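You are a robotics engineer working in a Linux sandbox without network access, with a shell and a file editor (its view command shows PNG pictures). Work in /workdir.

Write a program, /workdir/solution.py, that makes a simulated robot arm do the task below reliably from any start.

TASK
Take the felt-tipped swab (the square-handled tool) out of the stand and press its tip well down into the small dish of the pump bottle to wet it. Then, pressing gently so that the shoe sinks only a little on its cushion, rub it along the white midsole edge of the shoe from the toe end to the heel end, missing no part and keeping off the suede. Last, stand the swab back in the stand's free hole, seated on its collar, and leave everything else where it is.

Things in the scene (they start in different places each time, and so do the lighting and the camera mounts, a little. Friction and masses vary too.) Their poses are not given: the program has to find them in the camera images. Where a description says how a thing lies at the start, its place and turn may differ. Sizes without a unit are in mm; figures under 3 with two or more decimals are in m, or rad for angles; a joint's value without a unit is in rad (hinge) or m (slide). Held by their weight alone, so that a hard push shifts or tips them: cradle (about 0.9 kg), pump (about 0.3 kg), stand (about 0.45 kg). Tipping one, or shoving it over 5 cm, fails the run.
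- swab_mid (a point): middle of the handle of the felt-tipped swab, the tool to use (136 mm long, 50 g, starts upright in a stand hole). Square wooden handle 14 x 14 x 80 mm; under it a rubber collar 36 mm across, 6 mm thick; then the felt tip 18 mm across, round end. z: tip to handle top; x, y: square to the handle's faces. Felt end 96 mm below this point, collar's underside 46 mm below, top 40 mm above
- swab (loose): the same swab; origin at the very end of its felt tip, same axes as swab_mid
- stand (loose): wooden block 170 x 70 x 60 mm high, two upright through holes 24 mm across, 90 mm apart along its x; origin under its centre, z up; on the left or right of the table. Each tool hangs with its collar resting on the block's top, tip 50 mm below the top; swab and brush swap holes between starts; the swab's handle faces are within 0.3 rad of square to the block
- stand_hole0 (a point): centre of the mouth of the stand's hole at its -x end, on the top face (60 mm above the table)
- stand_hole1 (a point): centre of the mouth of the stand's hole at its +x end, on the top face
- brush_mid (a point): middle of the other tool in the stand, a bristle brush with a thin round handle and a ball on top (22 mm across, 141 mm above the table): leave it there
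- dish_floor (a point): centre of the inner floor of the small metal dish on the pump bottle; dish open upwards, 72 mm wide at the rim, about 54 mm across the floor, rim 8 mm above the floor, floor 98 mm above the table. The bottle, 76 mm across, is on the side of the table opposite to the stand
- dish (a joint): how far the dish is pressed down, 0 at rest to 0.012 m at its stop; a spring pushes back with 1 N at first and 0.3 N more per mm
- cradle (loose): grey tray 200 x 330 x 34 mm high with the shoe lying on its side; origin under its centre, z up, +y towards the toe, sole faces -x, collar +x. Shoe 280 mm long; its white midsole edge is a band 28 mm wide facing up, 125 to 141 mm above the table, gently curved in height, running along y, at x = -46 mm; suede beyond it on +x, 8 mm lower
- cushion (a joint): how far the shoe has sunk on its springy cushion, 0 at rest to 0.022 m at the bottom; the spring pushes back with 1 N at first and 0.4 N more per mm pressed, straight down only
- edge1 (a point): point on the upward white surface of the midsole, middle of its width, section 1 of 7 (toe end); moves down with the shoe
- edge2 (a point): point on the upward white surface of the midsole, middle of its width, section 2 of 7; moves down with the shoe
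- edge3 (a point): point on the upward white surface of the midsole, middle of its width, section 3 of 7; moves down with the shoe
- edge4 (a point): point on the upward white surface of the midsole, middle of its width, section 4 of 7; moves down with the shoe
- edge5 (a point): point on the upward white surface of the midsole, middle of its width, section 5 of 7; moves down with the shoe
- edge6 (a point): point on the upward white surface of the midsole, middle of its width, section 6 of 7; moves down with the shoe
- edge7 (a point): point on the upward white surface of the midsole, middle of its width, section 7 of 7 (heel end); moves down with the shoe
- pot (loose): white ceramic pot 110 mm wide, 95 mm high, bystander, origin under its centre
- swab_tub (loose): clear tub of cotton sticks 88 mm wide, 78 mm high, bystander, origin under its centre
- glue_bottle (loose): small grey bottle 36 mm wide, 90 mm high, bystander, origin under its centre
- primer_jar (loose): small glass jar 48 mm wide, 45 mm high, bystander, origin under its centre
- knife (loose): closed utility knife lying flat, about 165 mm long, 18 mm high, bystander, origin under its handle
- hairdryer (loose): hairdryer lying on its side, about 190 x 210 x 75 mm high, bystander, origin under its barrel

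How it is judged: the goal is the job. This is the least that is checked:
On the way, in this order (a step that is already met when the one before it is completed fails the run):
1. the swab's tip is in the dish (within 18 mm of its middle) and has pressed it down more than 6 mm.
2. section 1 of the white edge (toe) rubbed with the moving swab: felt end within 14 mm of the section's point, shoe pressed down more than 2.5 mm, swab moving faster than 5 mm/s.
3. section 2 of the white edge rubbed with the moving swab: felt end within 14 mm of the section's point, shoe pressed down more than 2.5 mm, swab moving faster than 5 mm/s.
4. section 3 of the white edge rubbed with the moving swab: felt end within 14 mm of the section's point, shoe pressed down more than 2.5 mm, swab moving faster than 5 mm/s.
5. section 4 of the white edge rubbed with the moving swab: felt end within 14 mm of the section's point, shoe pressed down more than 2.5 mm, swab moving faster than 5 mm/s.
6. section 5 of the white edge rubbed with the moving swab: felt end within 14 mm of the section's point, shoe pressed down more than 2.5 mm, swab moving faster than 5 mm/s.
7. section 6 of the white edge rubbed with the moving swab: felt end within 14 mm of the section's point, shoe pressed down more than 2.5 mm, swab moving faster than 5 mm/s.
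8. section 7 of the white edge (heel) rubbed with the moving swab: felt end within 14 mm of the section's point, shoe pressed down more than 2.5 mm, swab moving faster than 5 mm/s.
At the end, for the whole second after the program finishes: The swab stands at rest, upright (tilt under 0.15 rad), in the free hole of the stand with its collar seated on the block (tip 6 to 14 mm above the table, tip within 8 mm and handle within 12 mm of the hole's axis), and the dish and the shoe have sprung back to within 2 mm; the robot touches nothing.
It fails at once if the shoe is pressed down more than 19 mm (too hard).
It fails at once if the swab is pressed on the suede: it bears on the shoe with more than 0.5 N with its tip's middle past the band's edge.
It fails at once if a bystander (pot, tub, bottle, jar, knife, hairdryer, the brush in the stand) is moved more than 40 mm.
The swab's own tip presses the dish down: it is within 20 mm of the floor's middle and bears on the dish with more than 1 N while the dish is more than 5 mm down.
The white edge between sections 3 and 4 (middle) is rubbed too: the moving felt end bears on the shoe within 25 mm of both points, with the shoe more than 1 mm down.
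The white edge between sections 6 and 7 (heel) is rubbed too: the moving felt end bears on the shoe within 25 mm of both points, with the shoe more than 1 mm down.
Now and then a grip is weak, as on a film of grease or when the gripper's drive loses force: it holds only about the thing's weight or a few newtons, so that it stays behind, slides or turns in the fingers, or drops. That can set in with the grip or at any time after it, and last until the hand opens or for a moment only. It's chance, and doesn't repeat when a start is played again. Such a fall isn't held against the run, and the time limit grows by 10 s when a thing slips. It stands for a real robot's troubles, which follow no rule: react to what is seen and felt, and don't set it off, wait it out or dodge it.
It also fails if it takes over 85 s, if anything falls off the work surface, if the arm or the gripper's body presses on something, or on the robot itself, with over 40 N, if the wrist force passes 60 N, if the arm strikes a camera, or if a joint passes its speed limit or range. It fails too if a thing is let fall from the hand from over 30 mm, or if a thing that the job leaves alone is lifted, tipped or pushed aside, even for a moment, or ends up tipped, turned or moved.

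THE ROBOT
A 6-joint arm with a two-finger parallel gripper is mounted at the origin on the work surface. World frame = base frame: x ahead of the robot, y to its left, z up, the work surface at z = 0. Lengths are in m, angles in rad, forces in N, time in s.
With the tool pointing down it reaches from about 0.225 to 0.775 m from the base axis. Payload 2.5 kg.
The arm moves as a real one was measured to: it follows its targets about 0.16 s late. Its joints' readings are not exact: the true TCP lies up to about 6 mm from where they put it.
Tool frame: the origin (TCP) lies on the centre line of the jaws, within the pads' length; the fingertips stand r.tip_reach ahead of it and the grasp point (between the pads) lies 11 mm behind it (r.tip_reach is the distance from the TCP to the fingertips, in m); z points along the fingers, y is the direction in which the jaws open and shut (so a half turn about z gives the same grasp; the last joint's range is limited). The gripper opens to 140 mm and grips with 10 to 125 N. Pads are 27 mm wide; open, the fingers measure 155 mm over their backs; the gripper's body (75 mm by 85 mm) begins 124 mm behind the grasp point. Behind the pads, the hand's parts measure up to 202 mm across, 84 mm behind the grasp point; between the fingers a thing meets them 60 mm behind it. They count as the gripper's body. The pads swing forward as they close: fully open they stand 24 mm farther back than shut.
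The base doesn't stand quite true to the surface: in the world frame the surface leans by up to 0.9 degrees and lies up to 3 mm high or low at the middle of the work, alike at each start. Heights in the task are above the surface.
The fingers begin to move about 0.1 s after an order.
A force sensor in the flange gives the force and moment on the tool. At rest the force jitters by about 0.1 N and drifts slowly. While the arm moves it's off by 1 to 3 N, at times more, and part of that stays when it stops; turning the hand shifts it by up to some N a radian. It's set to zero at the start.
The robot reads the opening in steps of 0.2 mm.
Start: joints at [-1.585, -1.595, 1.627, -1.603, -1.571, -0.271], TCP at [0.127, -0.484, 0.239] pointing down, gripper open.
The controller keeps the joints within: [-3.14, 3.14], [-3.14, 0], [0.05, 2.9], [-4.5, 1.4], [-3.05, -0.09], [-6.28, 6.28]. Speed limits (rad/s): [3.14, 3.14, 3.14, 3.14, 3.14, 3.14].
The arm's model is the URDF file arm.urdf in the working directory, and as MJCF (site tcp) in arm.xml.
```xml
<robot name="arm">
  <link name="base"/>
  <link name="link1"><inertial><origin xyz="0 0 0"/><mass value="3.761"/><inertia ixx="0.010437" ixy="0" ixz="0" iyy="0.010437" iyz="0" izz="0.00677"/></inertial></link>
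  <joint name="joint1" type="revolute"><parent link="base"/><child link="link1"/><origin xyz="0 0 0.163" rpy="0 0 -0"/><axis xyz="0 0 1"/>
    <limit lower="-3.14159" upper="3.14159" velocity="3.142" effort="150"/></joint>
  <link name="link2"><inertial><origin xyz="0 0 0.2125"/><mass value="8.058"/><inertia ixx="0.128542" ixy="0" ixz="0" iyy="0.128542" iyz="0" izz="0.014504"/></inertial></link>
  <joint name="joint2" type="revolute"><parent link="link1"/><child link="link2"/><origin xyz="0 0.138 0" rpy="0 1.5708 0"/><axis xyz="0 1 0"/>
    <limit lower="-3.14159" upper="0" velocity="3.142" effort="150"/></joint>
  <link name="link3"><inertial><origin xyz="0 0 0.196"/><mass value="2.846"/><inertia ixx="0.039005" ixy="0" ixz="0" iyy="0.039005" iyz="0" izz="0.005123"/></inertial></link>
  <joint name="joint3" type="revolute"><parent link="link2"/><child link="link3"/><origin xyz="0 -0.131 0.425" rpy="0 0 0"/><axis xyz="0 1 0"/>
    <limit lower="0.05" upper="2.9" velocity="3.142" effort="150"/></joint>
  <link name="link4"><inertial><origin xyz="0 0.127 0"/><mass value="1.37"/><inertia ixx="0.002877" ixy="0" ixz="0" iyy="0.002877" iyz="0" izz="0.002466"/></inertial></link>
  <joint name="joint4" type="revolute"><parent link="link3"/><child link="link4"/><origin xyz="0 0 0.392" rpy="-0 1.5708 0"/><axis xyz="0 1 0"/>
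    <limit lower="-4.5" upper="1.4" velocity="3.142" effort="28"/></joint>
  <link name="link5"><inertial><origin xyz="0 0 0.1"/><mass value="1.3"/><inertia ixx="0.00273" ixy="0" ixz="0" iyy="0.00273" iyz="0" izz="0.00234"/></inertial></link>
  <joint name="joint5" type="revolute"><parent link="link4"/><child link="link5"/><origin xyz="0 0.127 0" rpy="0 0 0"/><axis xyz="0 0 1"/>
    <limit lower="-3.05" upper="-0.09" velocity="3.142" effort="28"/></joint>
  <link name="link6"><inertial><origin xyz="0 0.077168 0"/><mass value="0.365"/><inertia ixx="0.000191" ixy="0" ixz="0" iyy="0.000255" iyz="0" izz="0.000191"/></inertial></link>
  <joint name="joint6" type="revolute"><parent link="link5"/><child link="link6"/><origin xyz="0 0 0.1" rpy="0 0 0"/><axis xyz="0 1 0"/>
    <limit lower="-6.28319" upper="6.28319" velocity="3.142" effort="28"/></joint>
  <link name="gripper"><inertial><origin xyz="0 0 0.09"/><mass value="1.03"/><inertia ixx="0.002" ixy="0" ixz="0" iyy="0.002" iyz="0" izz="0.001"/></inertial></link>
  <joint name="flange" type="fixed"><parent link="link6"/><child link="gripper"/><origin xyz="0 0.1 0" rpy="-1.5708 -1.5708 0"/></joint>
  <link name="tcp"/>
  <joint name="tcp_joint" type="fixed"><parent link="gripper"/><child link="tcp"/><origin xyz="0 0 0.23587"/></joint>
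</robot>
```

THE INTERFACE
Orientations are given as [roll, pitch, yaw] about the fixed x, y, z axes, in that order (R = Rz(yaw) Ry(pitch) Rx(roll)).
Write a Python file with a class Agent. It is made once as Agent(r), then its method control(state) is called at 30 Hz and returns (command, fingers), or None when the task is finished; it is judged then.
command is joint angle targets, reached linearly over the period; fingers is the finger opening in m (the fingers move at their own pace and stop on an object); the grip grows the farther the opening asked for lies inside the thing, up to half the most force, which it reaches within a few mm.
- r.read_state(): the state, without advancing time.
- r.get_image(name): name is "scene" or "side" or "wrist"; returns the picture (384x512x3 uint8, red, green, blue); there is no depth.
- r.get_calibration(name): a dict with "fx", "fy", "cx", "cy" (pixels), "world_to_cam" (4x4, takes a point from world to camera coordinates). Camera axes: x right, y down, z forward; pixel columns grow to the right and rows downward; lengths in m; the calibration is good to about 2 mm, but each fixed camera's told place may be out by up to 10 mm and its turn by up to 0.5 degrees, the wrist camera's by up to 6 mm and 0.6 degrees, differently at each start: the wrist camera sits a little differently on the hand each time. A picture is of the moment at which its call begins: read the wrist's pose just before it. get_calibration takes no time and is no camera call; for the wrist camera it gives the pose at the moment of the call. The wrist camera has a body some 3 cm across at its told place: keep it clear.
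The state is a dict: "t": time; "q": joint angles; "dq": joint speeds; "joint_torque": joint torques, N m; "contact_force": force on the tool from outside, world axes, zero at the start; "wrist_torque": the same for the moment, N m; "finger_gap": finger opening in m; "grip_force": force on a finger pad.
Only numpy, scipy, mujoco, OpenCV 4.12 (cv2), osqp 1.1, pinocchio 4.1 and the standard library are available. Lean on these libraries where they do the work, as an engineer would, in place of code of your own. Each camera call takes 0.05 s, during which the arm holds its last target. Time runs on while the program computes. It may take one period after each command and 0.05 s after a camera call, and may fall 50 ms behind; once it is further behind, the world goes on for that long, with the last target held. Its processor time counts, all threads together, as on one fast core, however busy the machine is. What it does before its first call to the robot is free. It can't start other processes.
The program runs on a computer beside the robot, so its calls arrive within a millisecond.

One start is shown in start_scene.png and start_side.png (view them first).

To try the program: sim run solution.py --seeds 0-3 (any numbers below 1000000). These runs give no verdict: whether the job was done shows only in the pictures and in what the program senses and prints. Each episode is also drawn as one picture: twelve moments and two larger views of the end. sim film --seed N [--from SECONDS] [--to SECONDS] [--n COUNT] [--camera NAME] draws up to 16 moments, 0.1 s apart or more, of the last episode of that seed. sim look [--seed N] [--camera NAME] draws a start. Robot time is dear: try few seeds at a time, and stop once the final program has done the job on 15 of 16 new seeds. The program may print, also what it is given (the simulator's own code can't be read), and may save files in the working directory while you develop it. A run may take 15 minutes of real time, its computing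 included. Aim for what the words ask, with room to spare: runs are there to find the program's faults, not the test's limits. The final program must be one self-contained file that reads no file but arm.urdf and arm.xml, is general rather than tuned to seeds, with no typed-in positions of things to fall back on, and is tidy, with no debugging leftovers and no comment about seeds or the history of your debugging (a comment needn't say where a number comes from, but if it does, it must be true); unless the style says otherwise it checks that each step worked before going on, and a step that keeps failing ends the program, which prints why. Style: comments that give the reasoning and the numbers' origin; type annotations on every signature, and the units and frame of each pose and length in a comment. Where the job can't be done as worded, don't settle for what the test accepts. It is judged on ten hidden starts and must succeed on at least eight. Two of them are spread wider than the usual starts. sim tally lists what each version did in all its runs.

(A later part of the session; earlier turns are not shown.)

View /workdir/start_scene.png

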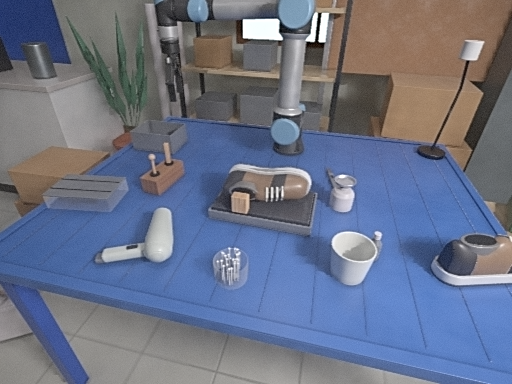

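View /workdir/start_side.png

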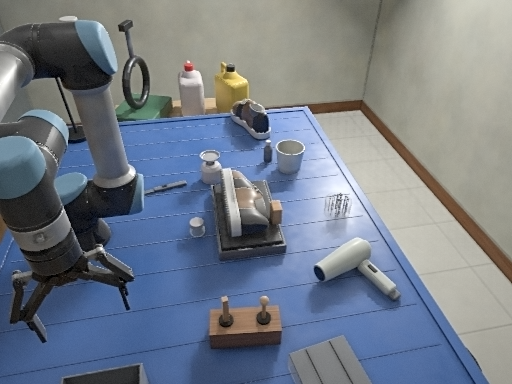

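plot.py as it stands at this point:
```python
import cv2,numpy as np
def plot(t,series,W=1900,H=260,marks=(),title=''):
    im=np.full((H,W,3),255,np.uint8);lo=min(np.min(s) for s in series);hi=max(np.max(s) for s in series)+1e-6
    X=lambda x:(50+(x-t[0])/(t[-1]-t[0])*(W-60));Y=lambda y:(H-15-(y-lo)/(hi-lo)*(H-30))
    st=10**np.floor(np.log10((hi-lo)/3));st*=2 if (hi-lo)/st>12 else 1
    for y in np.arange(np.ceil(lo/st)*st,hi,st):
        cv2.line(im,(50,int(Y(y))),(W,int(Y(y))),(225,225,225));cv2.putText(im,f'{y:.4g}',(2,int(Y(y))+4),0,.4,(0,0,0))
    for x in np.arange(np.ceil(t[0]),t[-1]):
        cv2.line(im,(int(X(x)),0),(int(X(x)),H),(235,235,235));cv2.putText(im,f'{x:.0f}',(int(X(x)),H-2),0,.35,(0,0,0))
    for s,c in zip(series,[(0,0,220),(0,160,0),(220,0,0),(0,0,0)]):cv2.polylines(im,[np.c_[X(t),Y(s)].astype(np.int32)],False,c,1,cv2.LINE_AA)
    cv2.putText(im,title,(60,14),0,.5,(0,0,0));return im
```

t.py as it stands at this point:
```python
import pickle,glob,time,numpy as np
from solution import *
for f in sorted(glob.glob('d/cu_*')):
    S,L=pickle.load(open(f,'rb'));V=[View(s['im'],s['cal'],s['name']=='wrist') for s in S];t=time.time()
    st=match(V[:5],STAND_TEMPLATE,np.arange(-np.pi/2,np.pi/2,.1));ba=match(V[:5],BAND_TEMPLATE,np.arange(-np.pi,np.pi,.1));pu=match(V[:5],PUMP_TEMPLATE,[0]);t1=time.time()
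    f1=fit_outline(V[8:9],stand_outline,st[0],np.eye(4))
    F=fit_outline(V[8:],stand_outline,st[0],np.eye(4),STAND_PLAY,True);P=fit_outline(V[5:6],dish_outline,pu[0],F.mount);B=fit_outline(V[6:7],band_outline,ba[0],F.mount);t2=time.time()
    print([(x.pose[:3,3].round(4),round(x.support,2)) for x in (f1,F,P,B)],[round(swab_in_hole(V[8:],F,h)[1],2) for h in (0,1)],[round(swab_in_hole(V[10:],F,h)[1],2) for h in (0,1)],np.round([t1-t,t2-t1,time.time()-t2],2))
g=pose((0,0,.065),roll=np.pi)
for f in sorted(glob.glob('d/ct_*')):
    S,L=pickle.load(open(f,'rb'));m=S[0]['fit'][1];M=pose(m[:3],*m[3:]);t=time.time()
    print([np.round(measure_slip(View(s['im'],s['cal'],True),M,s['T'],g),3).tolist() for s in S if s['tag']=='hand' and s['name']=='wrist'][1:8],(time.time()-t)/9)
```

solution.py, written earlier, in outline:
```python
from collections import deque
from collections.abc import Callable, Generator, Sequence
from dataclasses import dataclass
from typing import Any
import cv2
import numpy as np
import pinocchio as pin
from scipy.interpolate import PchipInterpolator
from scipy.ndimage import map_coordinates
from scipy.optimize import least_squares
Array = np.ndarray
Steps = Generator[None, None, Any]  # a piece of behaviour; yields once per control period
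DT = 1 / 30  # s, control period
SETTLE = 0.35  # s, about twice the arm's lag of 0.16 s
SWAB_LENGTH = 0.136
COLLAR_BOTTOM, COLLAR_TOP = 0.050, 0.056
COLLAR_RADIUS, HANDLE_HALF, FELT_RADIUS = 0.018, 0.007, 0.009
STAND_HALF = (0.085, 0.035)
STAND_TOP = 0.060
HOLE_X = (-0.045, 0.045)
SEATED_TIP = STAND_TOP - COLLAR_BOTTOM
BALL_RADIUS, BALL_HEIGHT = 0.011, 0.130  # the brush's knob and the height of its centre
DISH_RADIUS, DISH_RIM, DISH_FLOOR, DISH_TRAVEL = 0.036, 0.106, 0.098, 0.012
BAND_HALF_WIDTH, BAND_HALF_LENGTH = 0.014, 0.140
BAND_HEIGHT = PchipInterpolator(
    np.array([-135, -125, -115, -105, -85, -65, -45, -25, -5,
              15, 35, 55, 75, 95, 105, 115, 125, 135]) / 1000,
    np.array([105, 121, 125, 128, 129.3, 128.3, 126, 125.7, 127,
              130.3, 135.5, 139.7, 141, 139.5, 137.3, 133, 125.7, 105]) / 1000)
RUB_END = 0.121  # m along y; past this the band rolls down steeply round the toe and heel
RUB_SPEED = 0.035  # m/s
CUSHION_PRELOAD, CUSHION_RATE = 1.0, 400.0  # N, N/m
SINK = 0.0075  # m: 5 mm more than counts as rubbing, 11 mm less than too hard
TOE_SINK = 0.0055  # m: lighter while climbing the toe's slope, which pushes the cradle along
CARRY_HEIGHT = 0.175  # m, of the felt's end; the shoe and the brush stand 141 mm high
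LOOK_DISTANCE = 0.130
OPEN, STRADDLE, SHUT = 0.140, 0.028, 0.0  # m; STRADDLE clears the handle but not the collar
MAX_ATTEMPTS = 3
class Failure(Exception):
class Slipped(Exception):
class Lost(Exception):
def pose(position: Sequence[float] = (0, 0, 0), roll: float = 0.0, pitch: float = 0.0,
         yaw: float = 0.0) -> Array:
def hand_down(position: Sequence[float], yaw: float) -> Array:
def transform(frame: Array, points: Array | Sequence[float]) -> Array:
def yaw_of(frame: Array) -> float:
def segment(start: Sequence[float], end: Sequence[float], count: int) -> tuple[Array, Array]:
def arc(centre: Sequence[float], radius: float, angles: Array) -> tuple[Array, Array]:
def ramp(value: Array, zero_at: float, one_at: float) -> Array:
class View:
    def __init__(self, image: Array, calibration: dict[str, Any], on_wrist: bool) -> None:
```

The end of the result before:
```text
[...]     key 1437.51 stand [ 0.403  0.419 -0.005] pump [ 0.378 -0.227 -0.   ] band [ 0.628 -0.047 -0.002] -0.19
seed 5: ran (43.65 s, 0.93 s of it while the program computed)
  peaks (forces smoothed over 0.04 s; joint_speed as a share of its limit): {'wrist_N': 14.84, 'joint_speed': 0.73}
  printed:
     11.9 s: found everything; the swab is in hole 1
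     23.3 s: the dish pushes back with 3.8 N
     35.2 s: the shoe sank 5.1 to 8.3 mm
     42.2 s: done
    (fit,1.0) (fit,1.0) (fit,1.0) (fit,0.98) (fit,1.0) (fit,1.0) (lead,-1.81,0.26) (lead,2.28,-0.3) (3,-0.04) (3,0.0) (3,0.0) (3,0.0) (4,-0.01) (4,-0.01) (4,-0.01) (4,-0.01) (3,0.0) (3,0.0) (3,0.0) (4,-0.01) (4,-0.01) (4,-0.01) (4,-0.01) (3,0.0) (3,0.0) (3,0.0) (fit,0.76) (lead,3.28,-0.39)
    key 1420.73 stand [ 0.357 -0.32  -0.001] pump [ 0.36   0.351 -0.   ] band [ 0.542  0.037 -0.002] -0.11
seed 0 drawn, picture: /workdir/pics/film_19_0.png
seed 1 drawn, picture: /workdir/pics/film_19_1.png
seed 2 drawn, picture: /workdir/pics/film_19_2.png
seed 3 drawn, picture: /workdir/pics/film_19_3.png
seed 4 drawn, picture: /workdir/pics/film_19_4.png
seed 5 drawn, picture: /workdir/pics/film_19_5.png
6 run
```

```bash
cd /workdir; cat > hand.py <<'E'
import pickle,sys,cv2,numpy as np
from solution import *
from plot import plot
rows=[];P=[];arm=Arm()
for a in sys.argv[1:]:
    k,idx=a.split(':');S,L,D=pickle.load(open(f'd/r_{k}.pkl','rb'));H=[s for s in S if s['held'] is not None and s['name']=='wrist'];row=[]
    for i in map(int,idx.split(',')):
        s=H[i];v=View(s['im'],s['cal'],True);im=cv2.resize((255*(s['im'][170:370,185:295,::-1]/255)**.7).astype(np.uint8),None,fx=2.5,fy=2.5,interpolation=cv2.INTER_CUBIC)
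        for u in v.project(transform(s['T']@D['grasp'],[(.018,0,.05),(.007,0,.056),(.007,0,.136),(-.007,0,.136)]),D['mount']):cv2.circle(im,tuple(((u-(185,170)+.5)*2.5).astype(int)),2,(0,255,0),-1)
        cv2.putText(im,f"{s['st']['t']:.1f} {np.round(measure_slip(v,D['mount'],s['T'],D['grasp']),3)}",(2,14),0,.5,(0,0,255),2);row.append(im)
    rows+=row
    t=np.array([l[0]['t'] for l in L]);P+=[plot(t,[np.array([l[0]['contact_force'][2] for l in L]),np.array([l[0]['grip_force']/5 for l in L]),np.array([arm.forward(l[0]['q'])[2,3]*50 for l in L]),np.array([l[0]['finger_gap']*100 for l in L])],title=k)]
while len(rows)%7:rows.append(rows[0]*0)
cv2.imwrite('m.png',np.vstack([np.hstack(rows[i:i+7]) for i in range(0,len(rows),7)]));cv2.imwrite('m2.png',np.vstack(P))
E
python hand.py 1407.73:0,1,2,3,4 1426.68:0,1,-2,-1 1437.51:0,1 1420.73:0,1 1426.66:0
```

View /workdir/m.png

View /workdir/m2.png

View /workdir/pics/film_19_3.png

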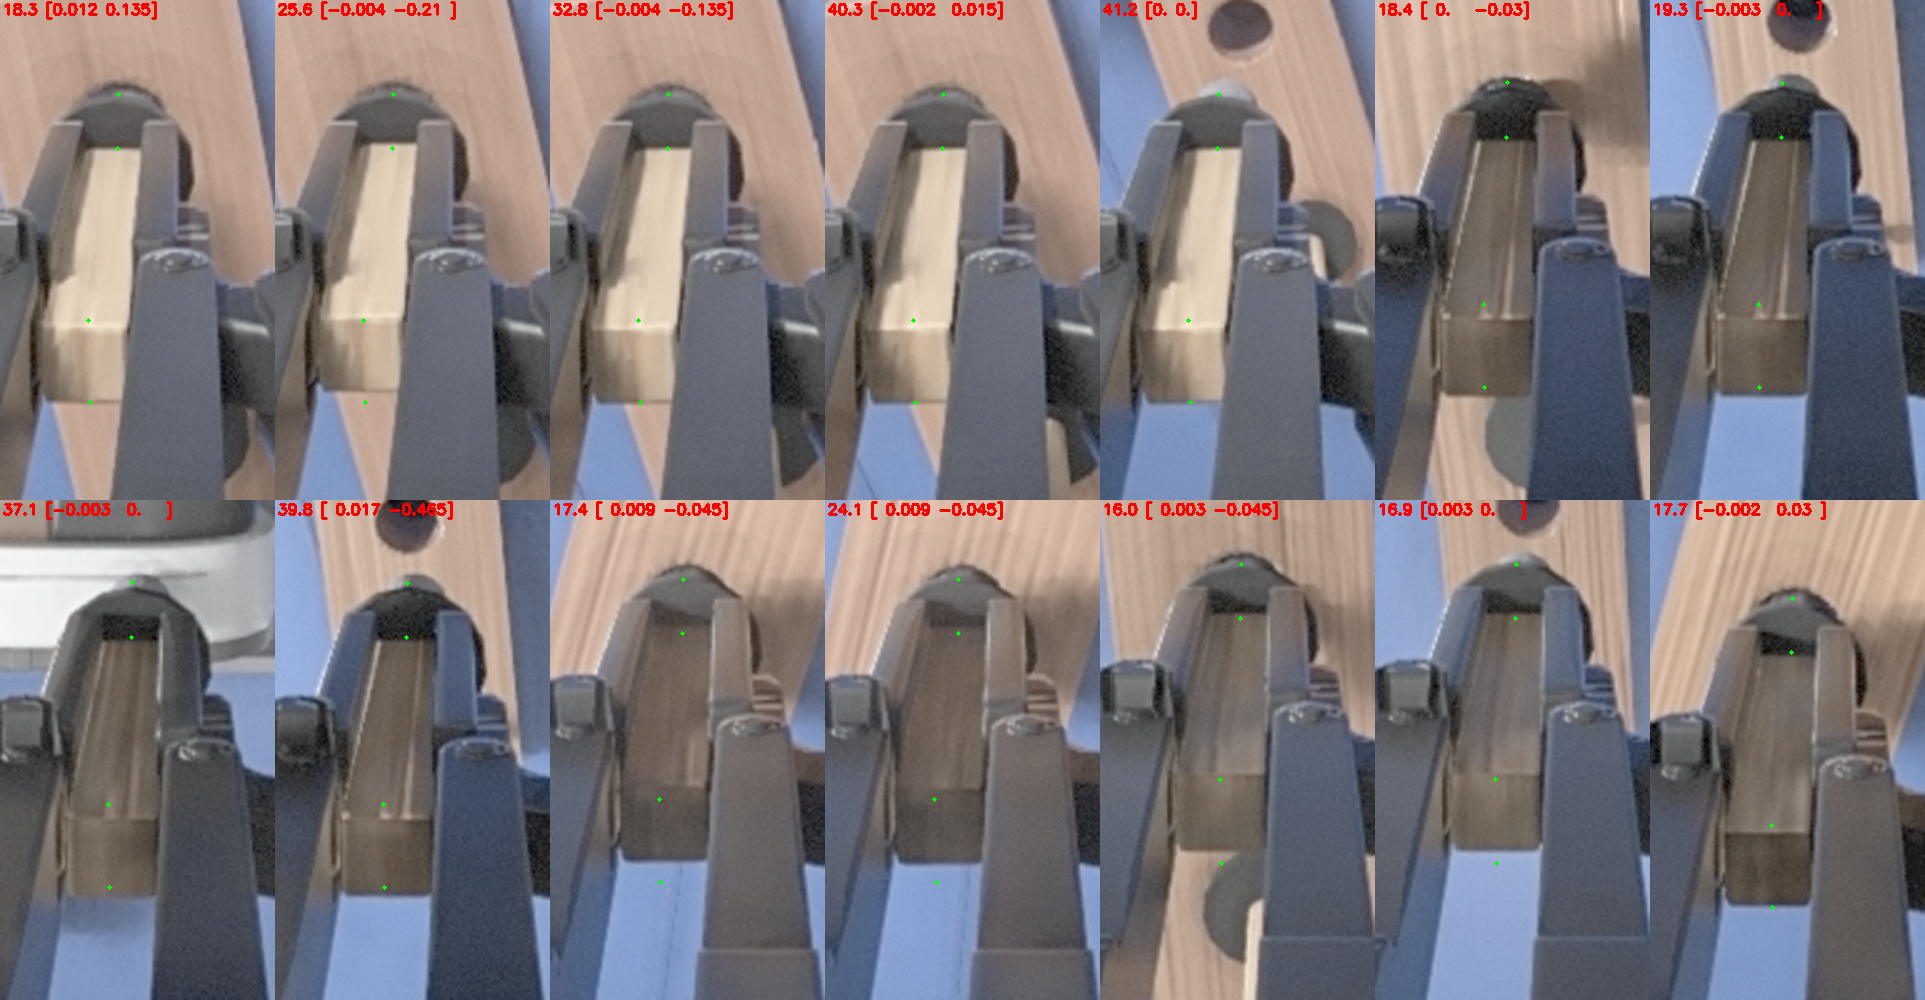

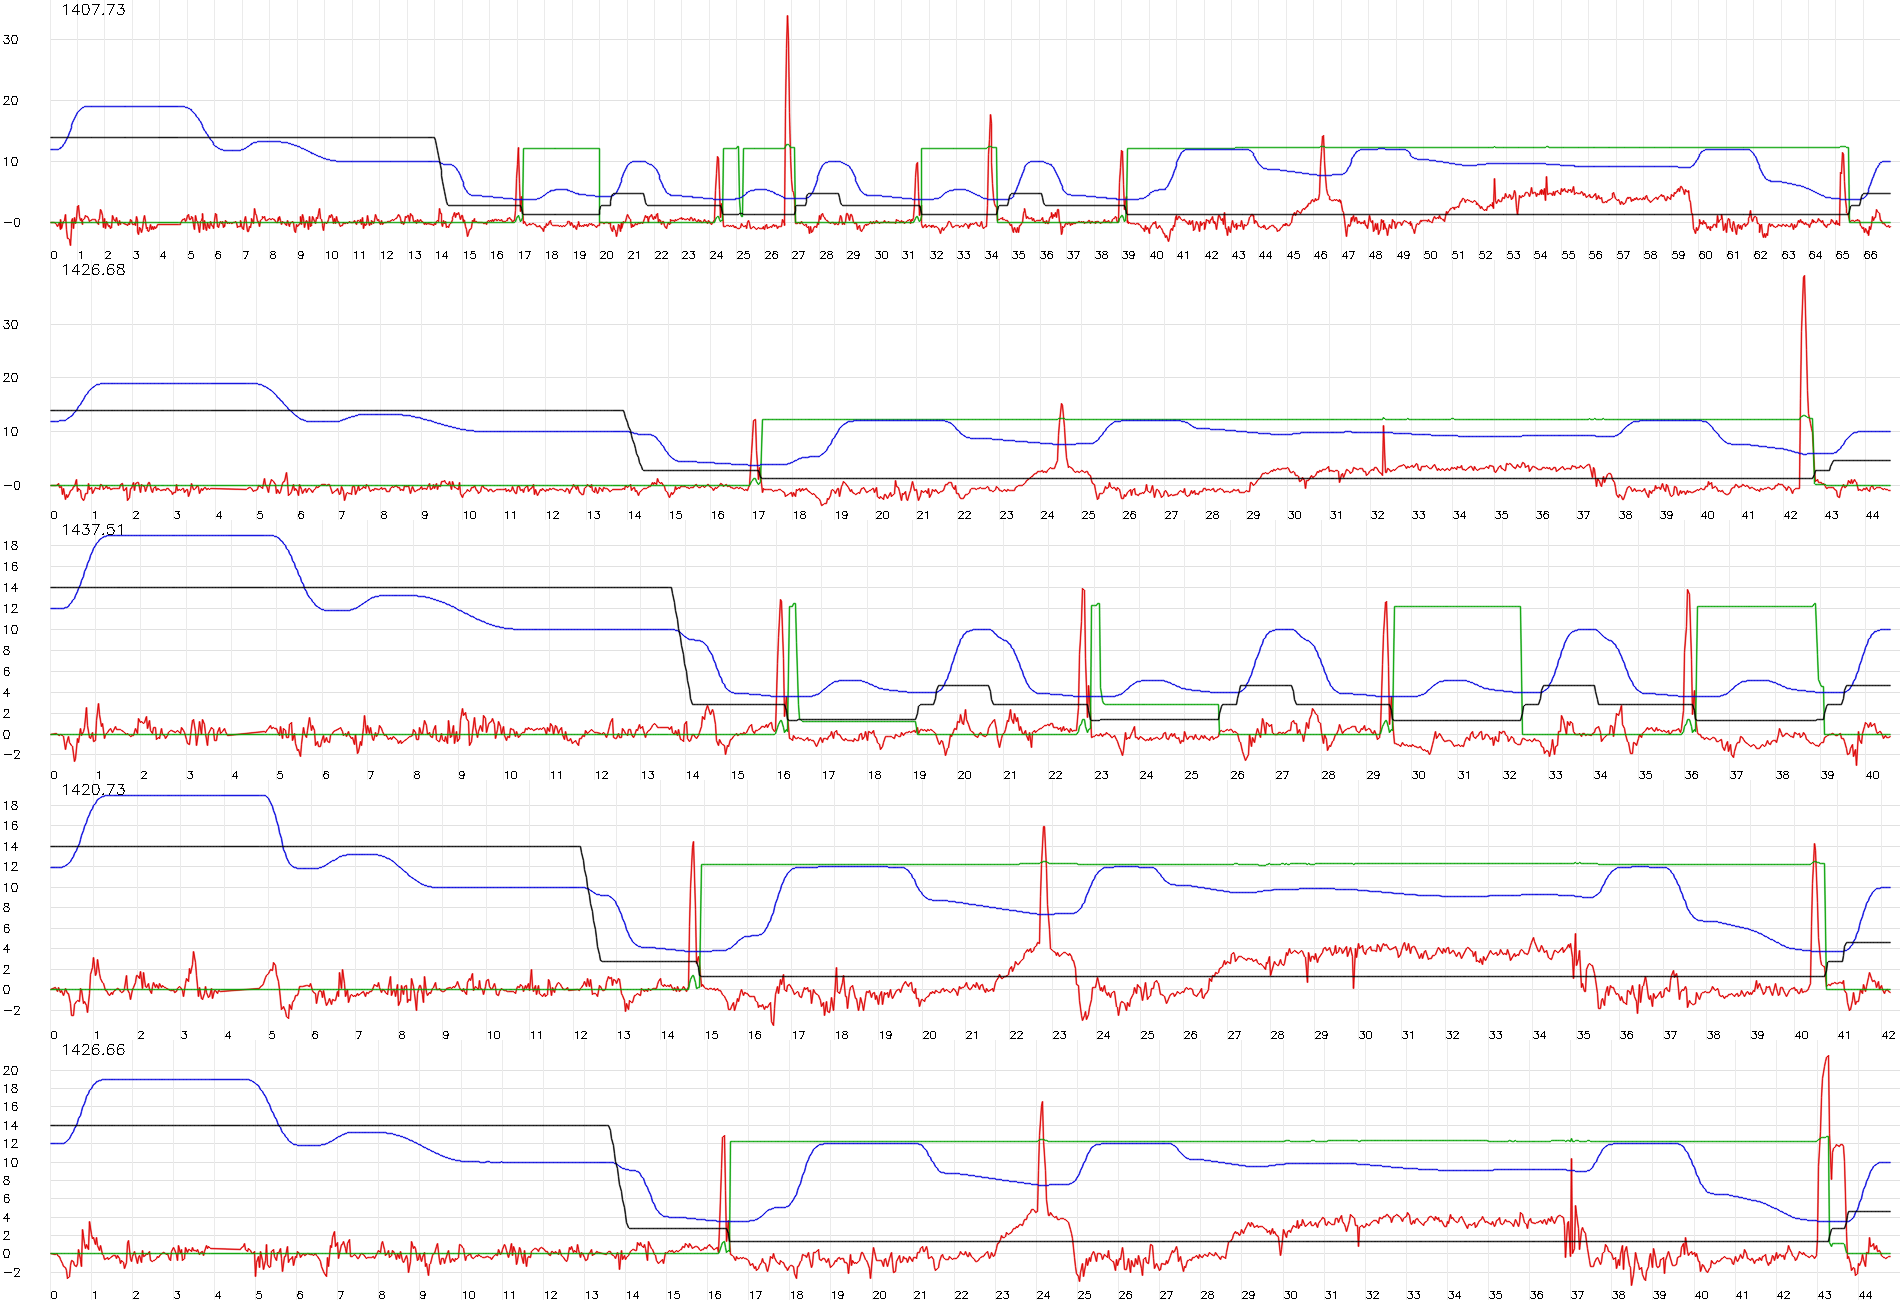

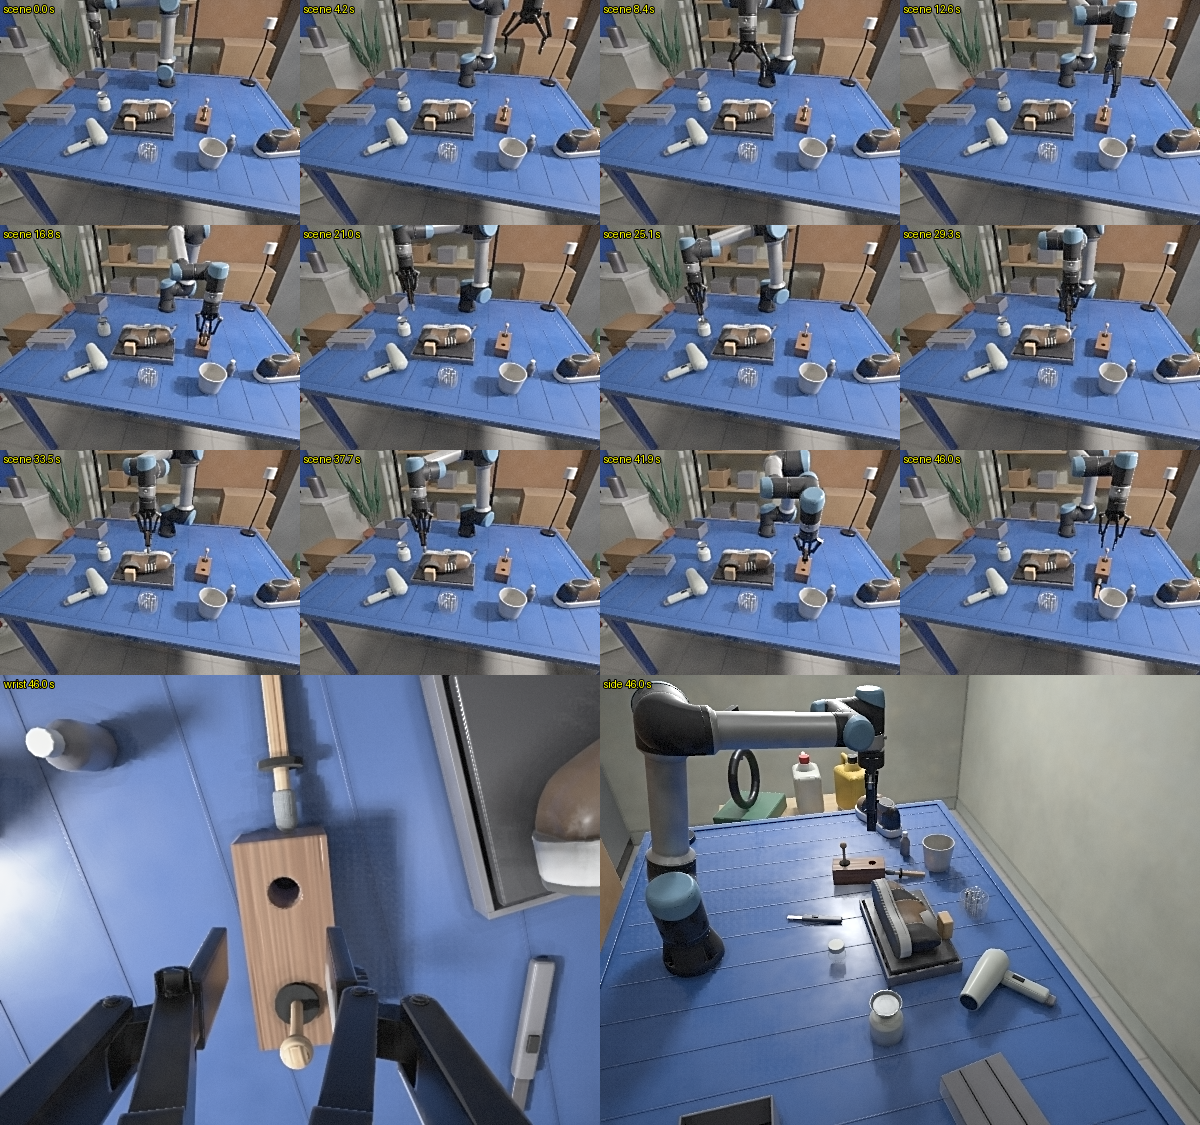

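```bash
cd /workdir; cat > t.py <<'E'
import pickle,glob,time,numpy as np
from solution import *
from plot import plot
rows=[]
for f in sorted(glob.glob('d/r_*')):
    S,L,D=pickle.load(open(f,'rb'));H=[s for s in S if s['held'] is not None and s['name']=='wrist']
    d=D['seat'][2,3]-transform(D['stand'],(HOLE_X[D['hole']],0,SEATED_TIP))[2]
    g=np.array([l[0]['grip_force'] for l in L]);gap=np.array([l[0]['finger_gap'] for l in L]);k=(gap<.016)&(g<50)
    print(f,'d',round(d*1000,1),D['mount'][:3,3].round(4), np.unique(g[k].round())[:20],np.unique(gap[k].round(4)))
    ims=[]
    for s in H[:20]:
        v=View(s['im'],s['cal'],True);u=v.project(transform(s['T']@D['grasp'],[(.007,0,.056),(0,0,.136)]),D['mount'])
        r=np.arange(170,384);c=u[0,0]+(r-u[0,1])*(u[1,0]-u[0,0])/(u[1,1]-u[0,1])
        ims.append(np.mean([v.sample('hue',np.c_[c+o,r]) for o in (-3,0,3)],0))
    im=plot(r/10,ims[1:2]+ims[-1:]+ims[len(ims)//2:][:1]+ims[:1],W=950,H=300,title=f);rows.append(im)
cv2.imwrite('m.png',np.vstack([np.hstack(rows[i:i+2]) for i in (0,2,4)]))
E
python t.py
```

View /workdir/m.png

```text
d/r_1407.73.pkl d 3.2 [-0.0036  0.0028  0.0012] [ 2.  4.  5.  7. 13. 19.] [0.0138 0.014  0.0141]
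d/r_1420.73.pkl d -0.1 [ 0.0005 -0.0032 -0.0006] [1.] [0.014]
d/r_1421.49.pkl d -0.6 [-0.0005  0.0026  0.0012] [1.] [0.014]
d/r_1426.66.pkl d -0.1 [0.0004 0.0033 0.0012] [1.] [0.014]
d/r_1426.68.pkl d -3.5 [-0.001   0.0003  0.0005] [3.] [0.014]
d/r_1437.51.pkl d -0.3 [-0.001  -0.0003  0.0004] [ 1.  2.  3.  6.  7. 14. 15. 16. 22. 23. 26. 38. 44.] [0.0134 0.0136 0.0138 0.014 ]
```

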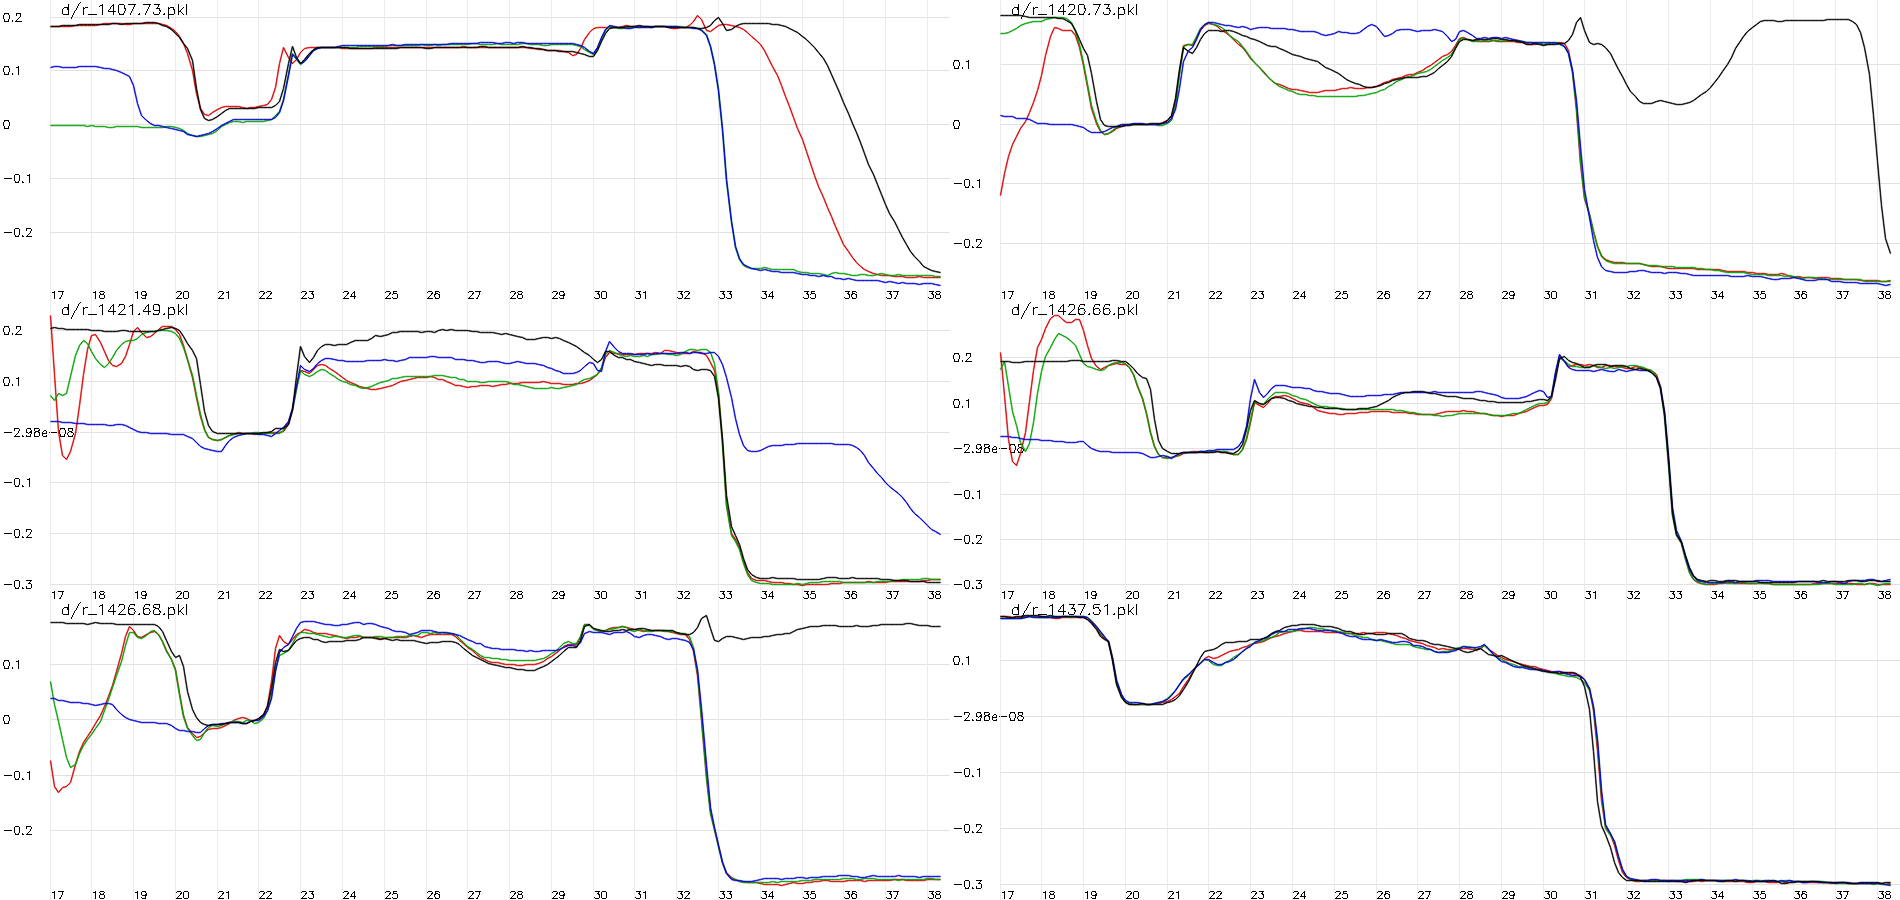

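```bash
cd /workdir; cat > t.py <<'E'
import pickle,glob,time,numpy as np
from solution import *
arm=Arm()
for f in sorted(glob.glob('d/r_*')):
    S,L,D=pickle.load(open(f,'rb'));H=[s for s in S if s['held'] is not None and s['name']=='wrist']
    i=[l[2] for l in L].index(0.0)
    d=(arm.forward(L[i+3][1])@D['grasp'])[2,3]-transform(D['stand'],(HOLE_X[D['hole']],0,SEATED_TIP))[2]
    s=H[min(3,len(H)-1)];v=View(s['im'],s['cal'],True)
    out=[]
    for dd in (0,d):
        M=pose(v.world_to_cam[:3,:3]@(0,0,-dd))@D['mount']
        u=v.project(transform(s['T']@D['grasp'],[(.007,0,.056),(-.007,0,.136)]),M)
        r=np.arange(170,384);c=u[0,0]+(r-u[0,1])*(u[1,0]-u[0,0])/(u[1,1]-u[0,1]);h=np.gradient(v.sample('hue',np.c_[c,r]))
        k=abs(r-u[0,1])<10;out+=[r[k][h[k].argmax()]-u[0,1]];k=abs(r-u[1,1])<15;out+=[r[k][h[k].argmin()]-u[1,1]]
    print(f,round(d*1000,1),np.round(out,1))
    if '1437' in f or '1407' in f:
        print([(round(l[0]['t'],1),round(l[0]['grip_force'])) for l,m in zip(L[1:],L) if l[2]==0 and abs(l[0]['grip_force']-m[0]['grip_force'])>2])
E
python t.py
```

```text
d/r_1407.73.pkl -2.1 [-1.9  7.5 -3.1  3.4]
[(17.1, 3), (17.1, 1), (17.2, 4), (17.2, 61), (24.4, 3), (24.4, 0), (24.5, 61), (25.1, 19), (25.1, 7), (25.2, 61), (31.6, 2), (31.6, 0), (31.7, 5), (31.7, 61), (39.1, 3), (39.1, 1), (39.2, 13), (39.2, 61)]
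d/r_1420.73.pkl 1.9 [-4.  -5.7 -3.  -3.1]
d/r_1421.49.pkl -2.7 [-1.4  1.1 -1.9 -2.8]
d/r_1426.66.pkl -0.0 [-0.5 -2.5 -0.5 -2.5]
d/r_1426.68.pkl -3.5 [-0.3  3.6 -2.3 -1.4]
d/r_1437.51.pkl 3.5 [-9.  -8.5 -9.1 -3.8]
[(16.1, 3), (16.2, 1), (16.3, 61), (16.4, 44), (16.5, 14), (16.5, 7), (22.8, 4), (22.9, 1), (22.9, 61), (23.1, 22), (23.2, 16), (29.5, 3), (29.5, 1), (29.6, 61), (36.1, 4), (36.2, 1), (36.3, 61), (38.9, 38), (39.0, 26)]
```

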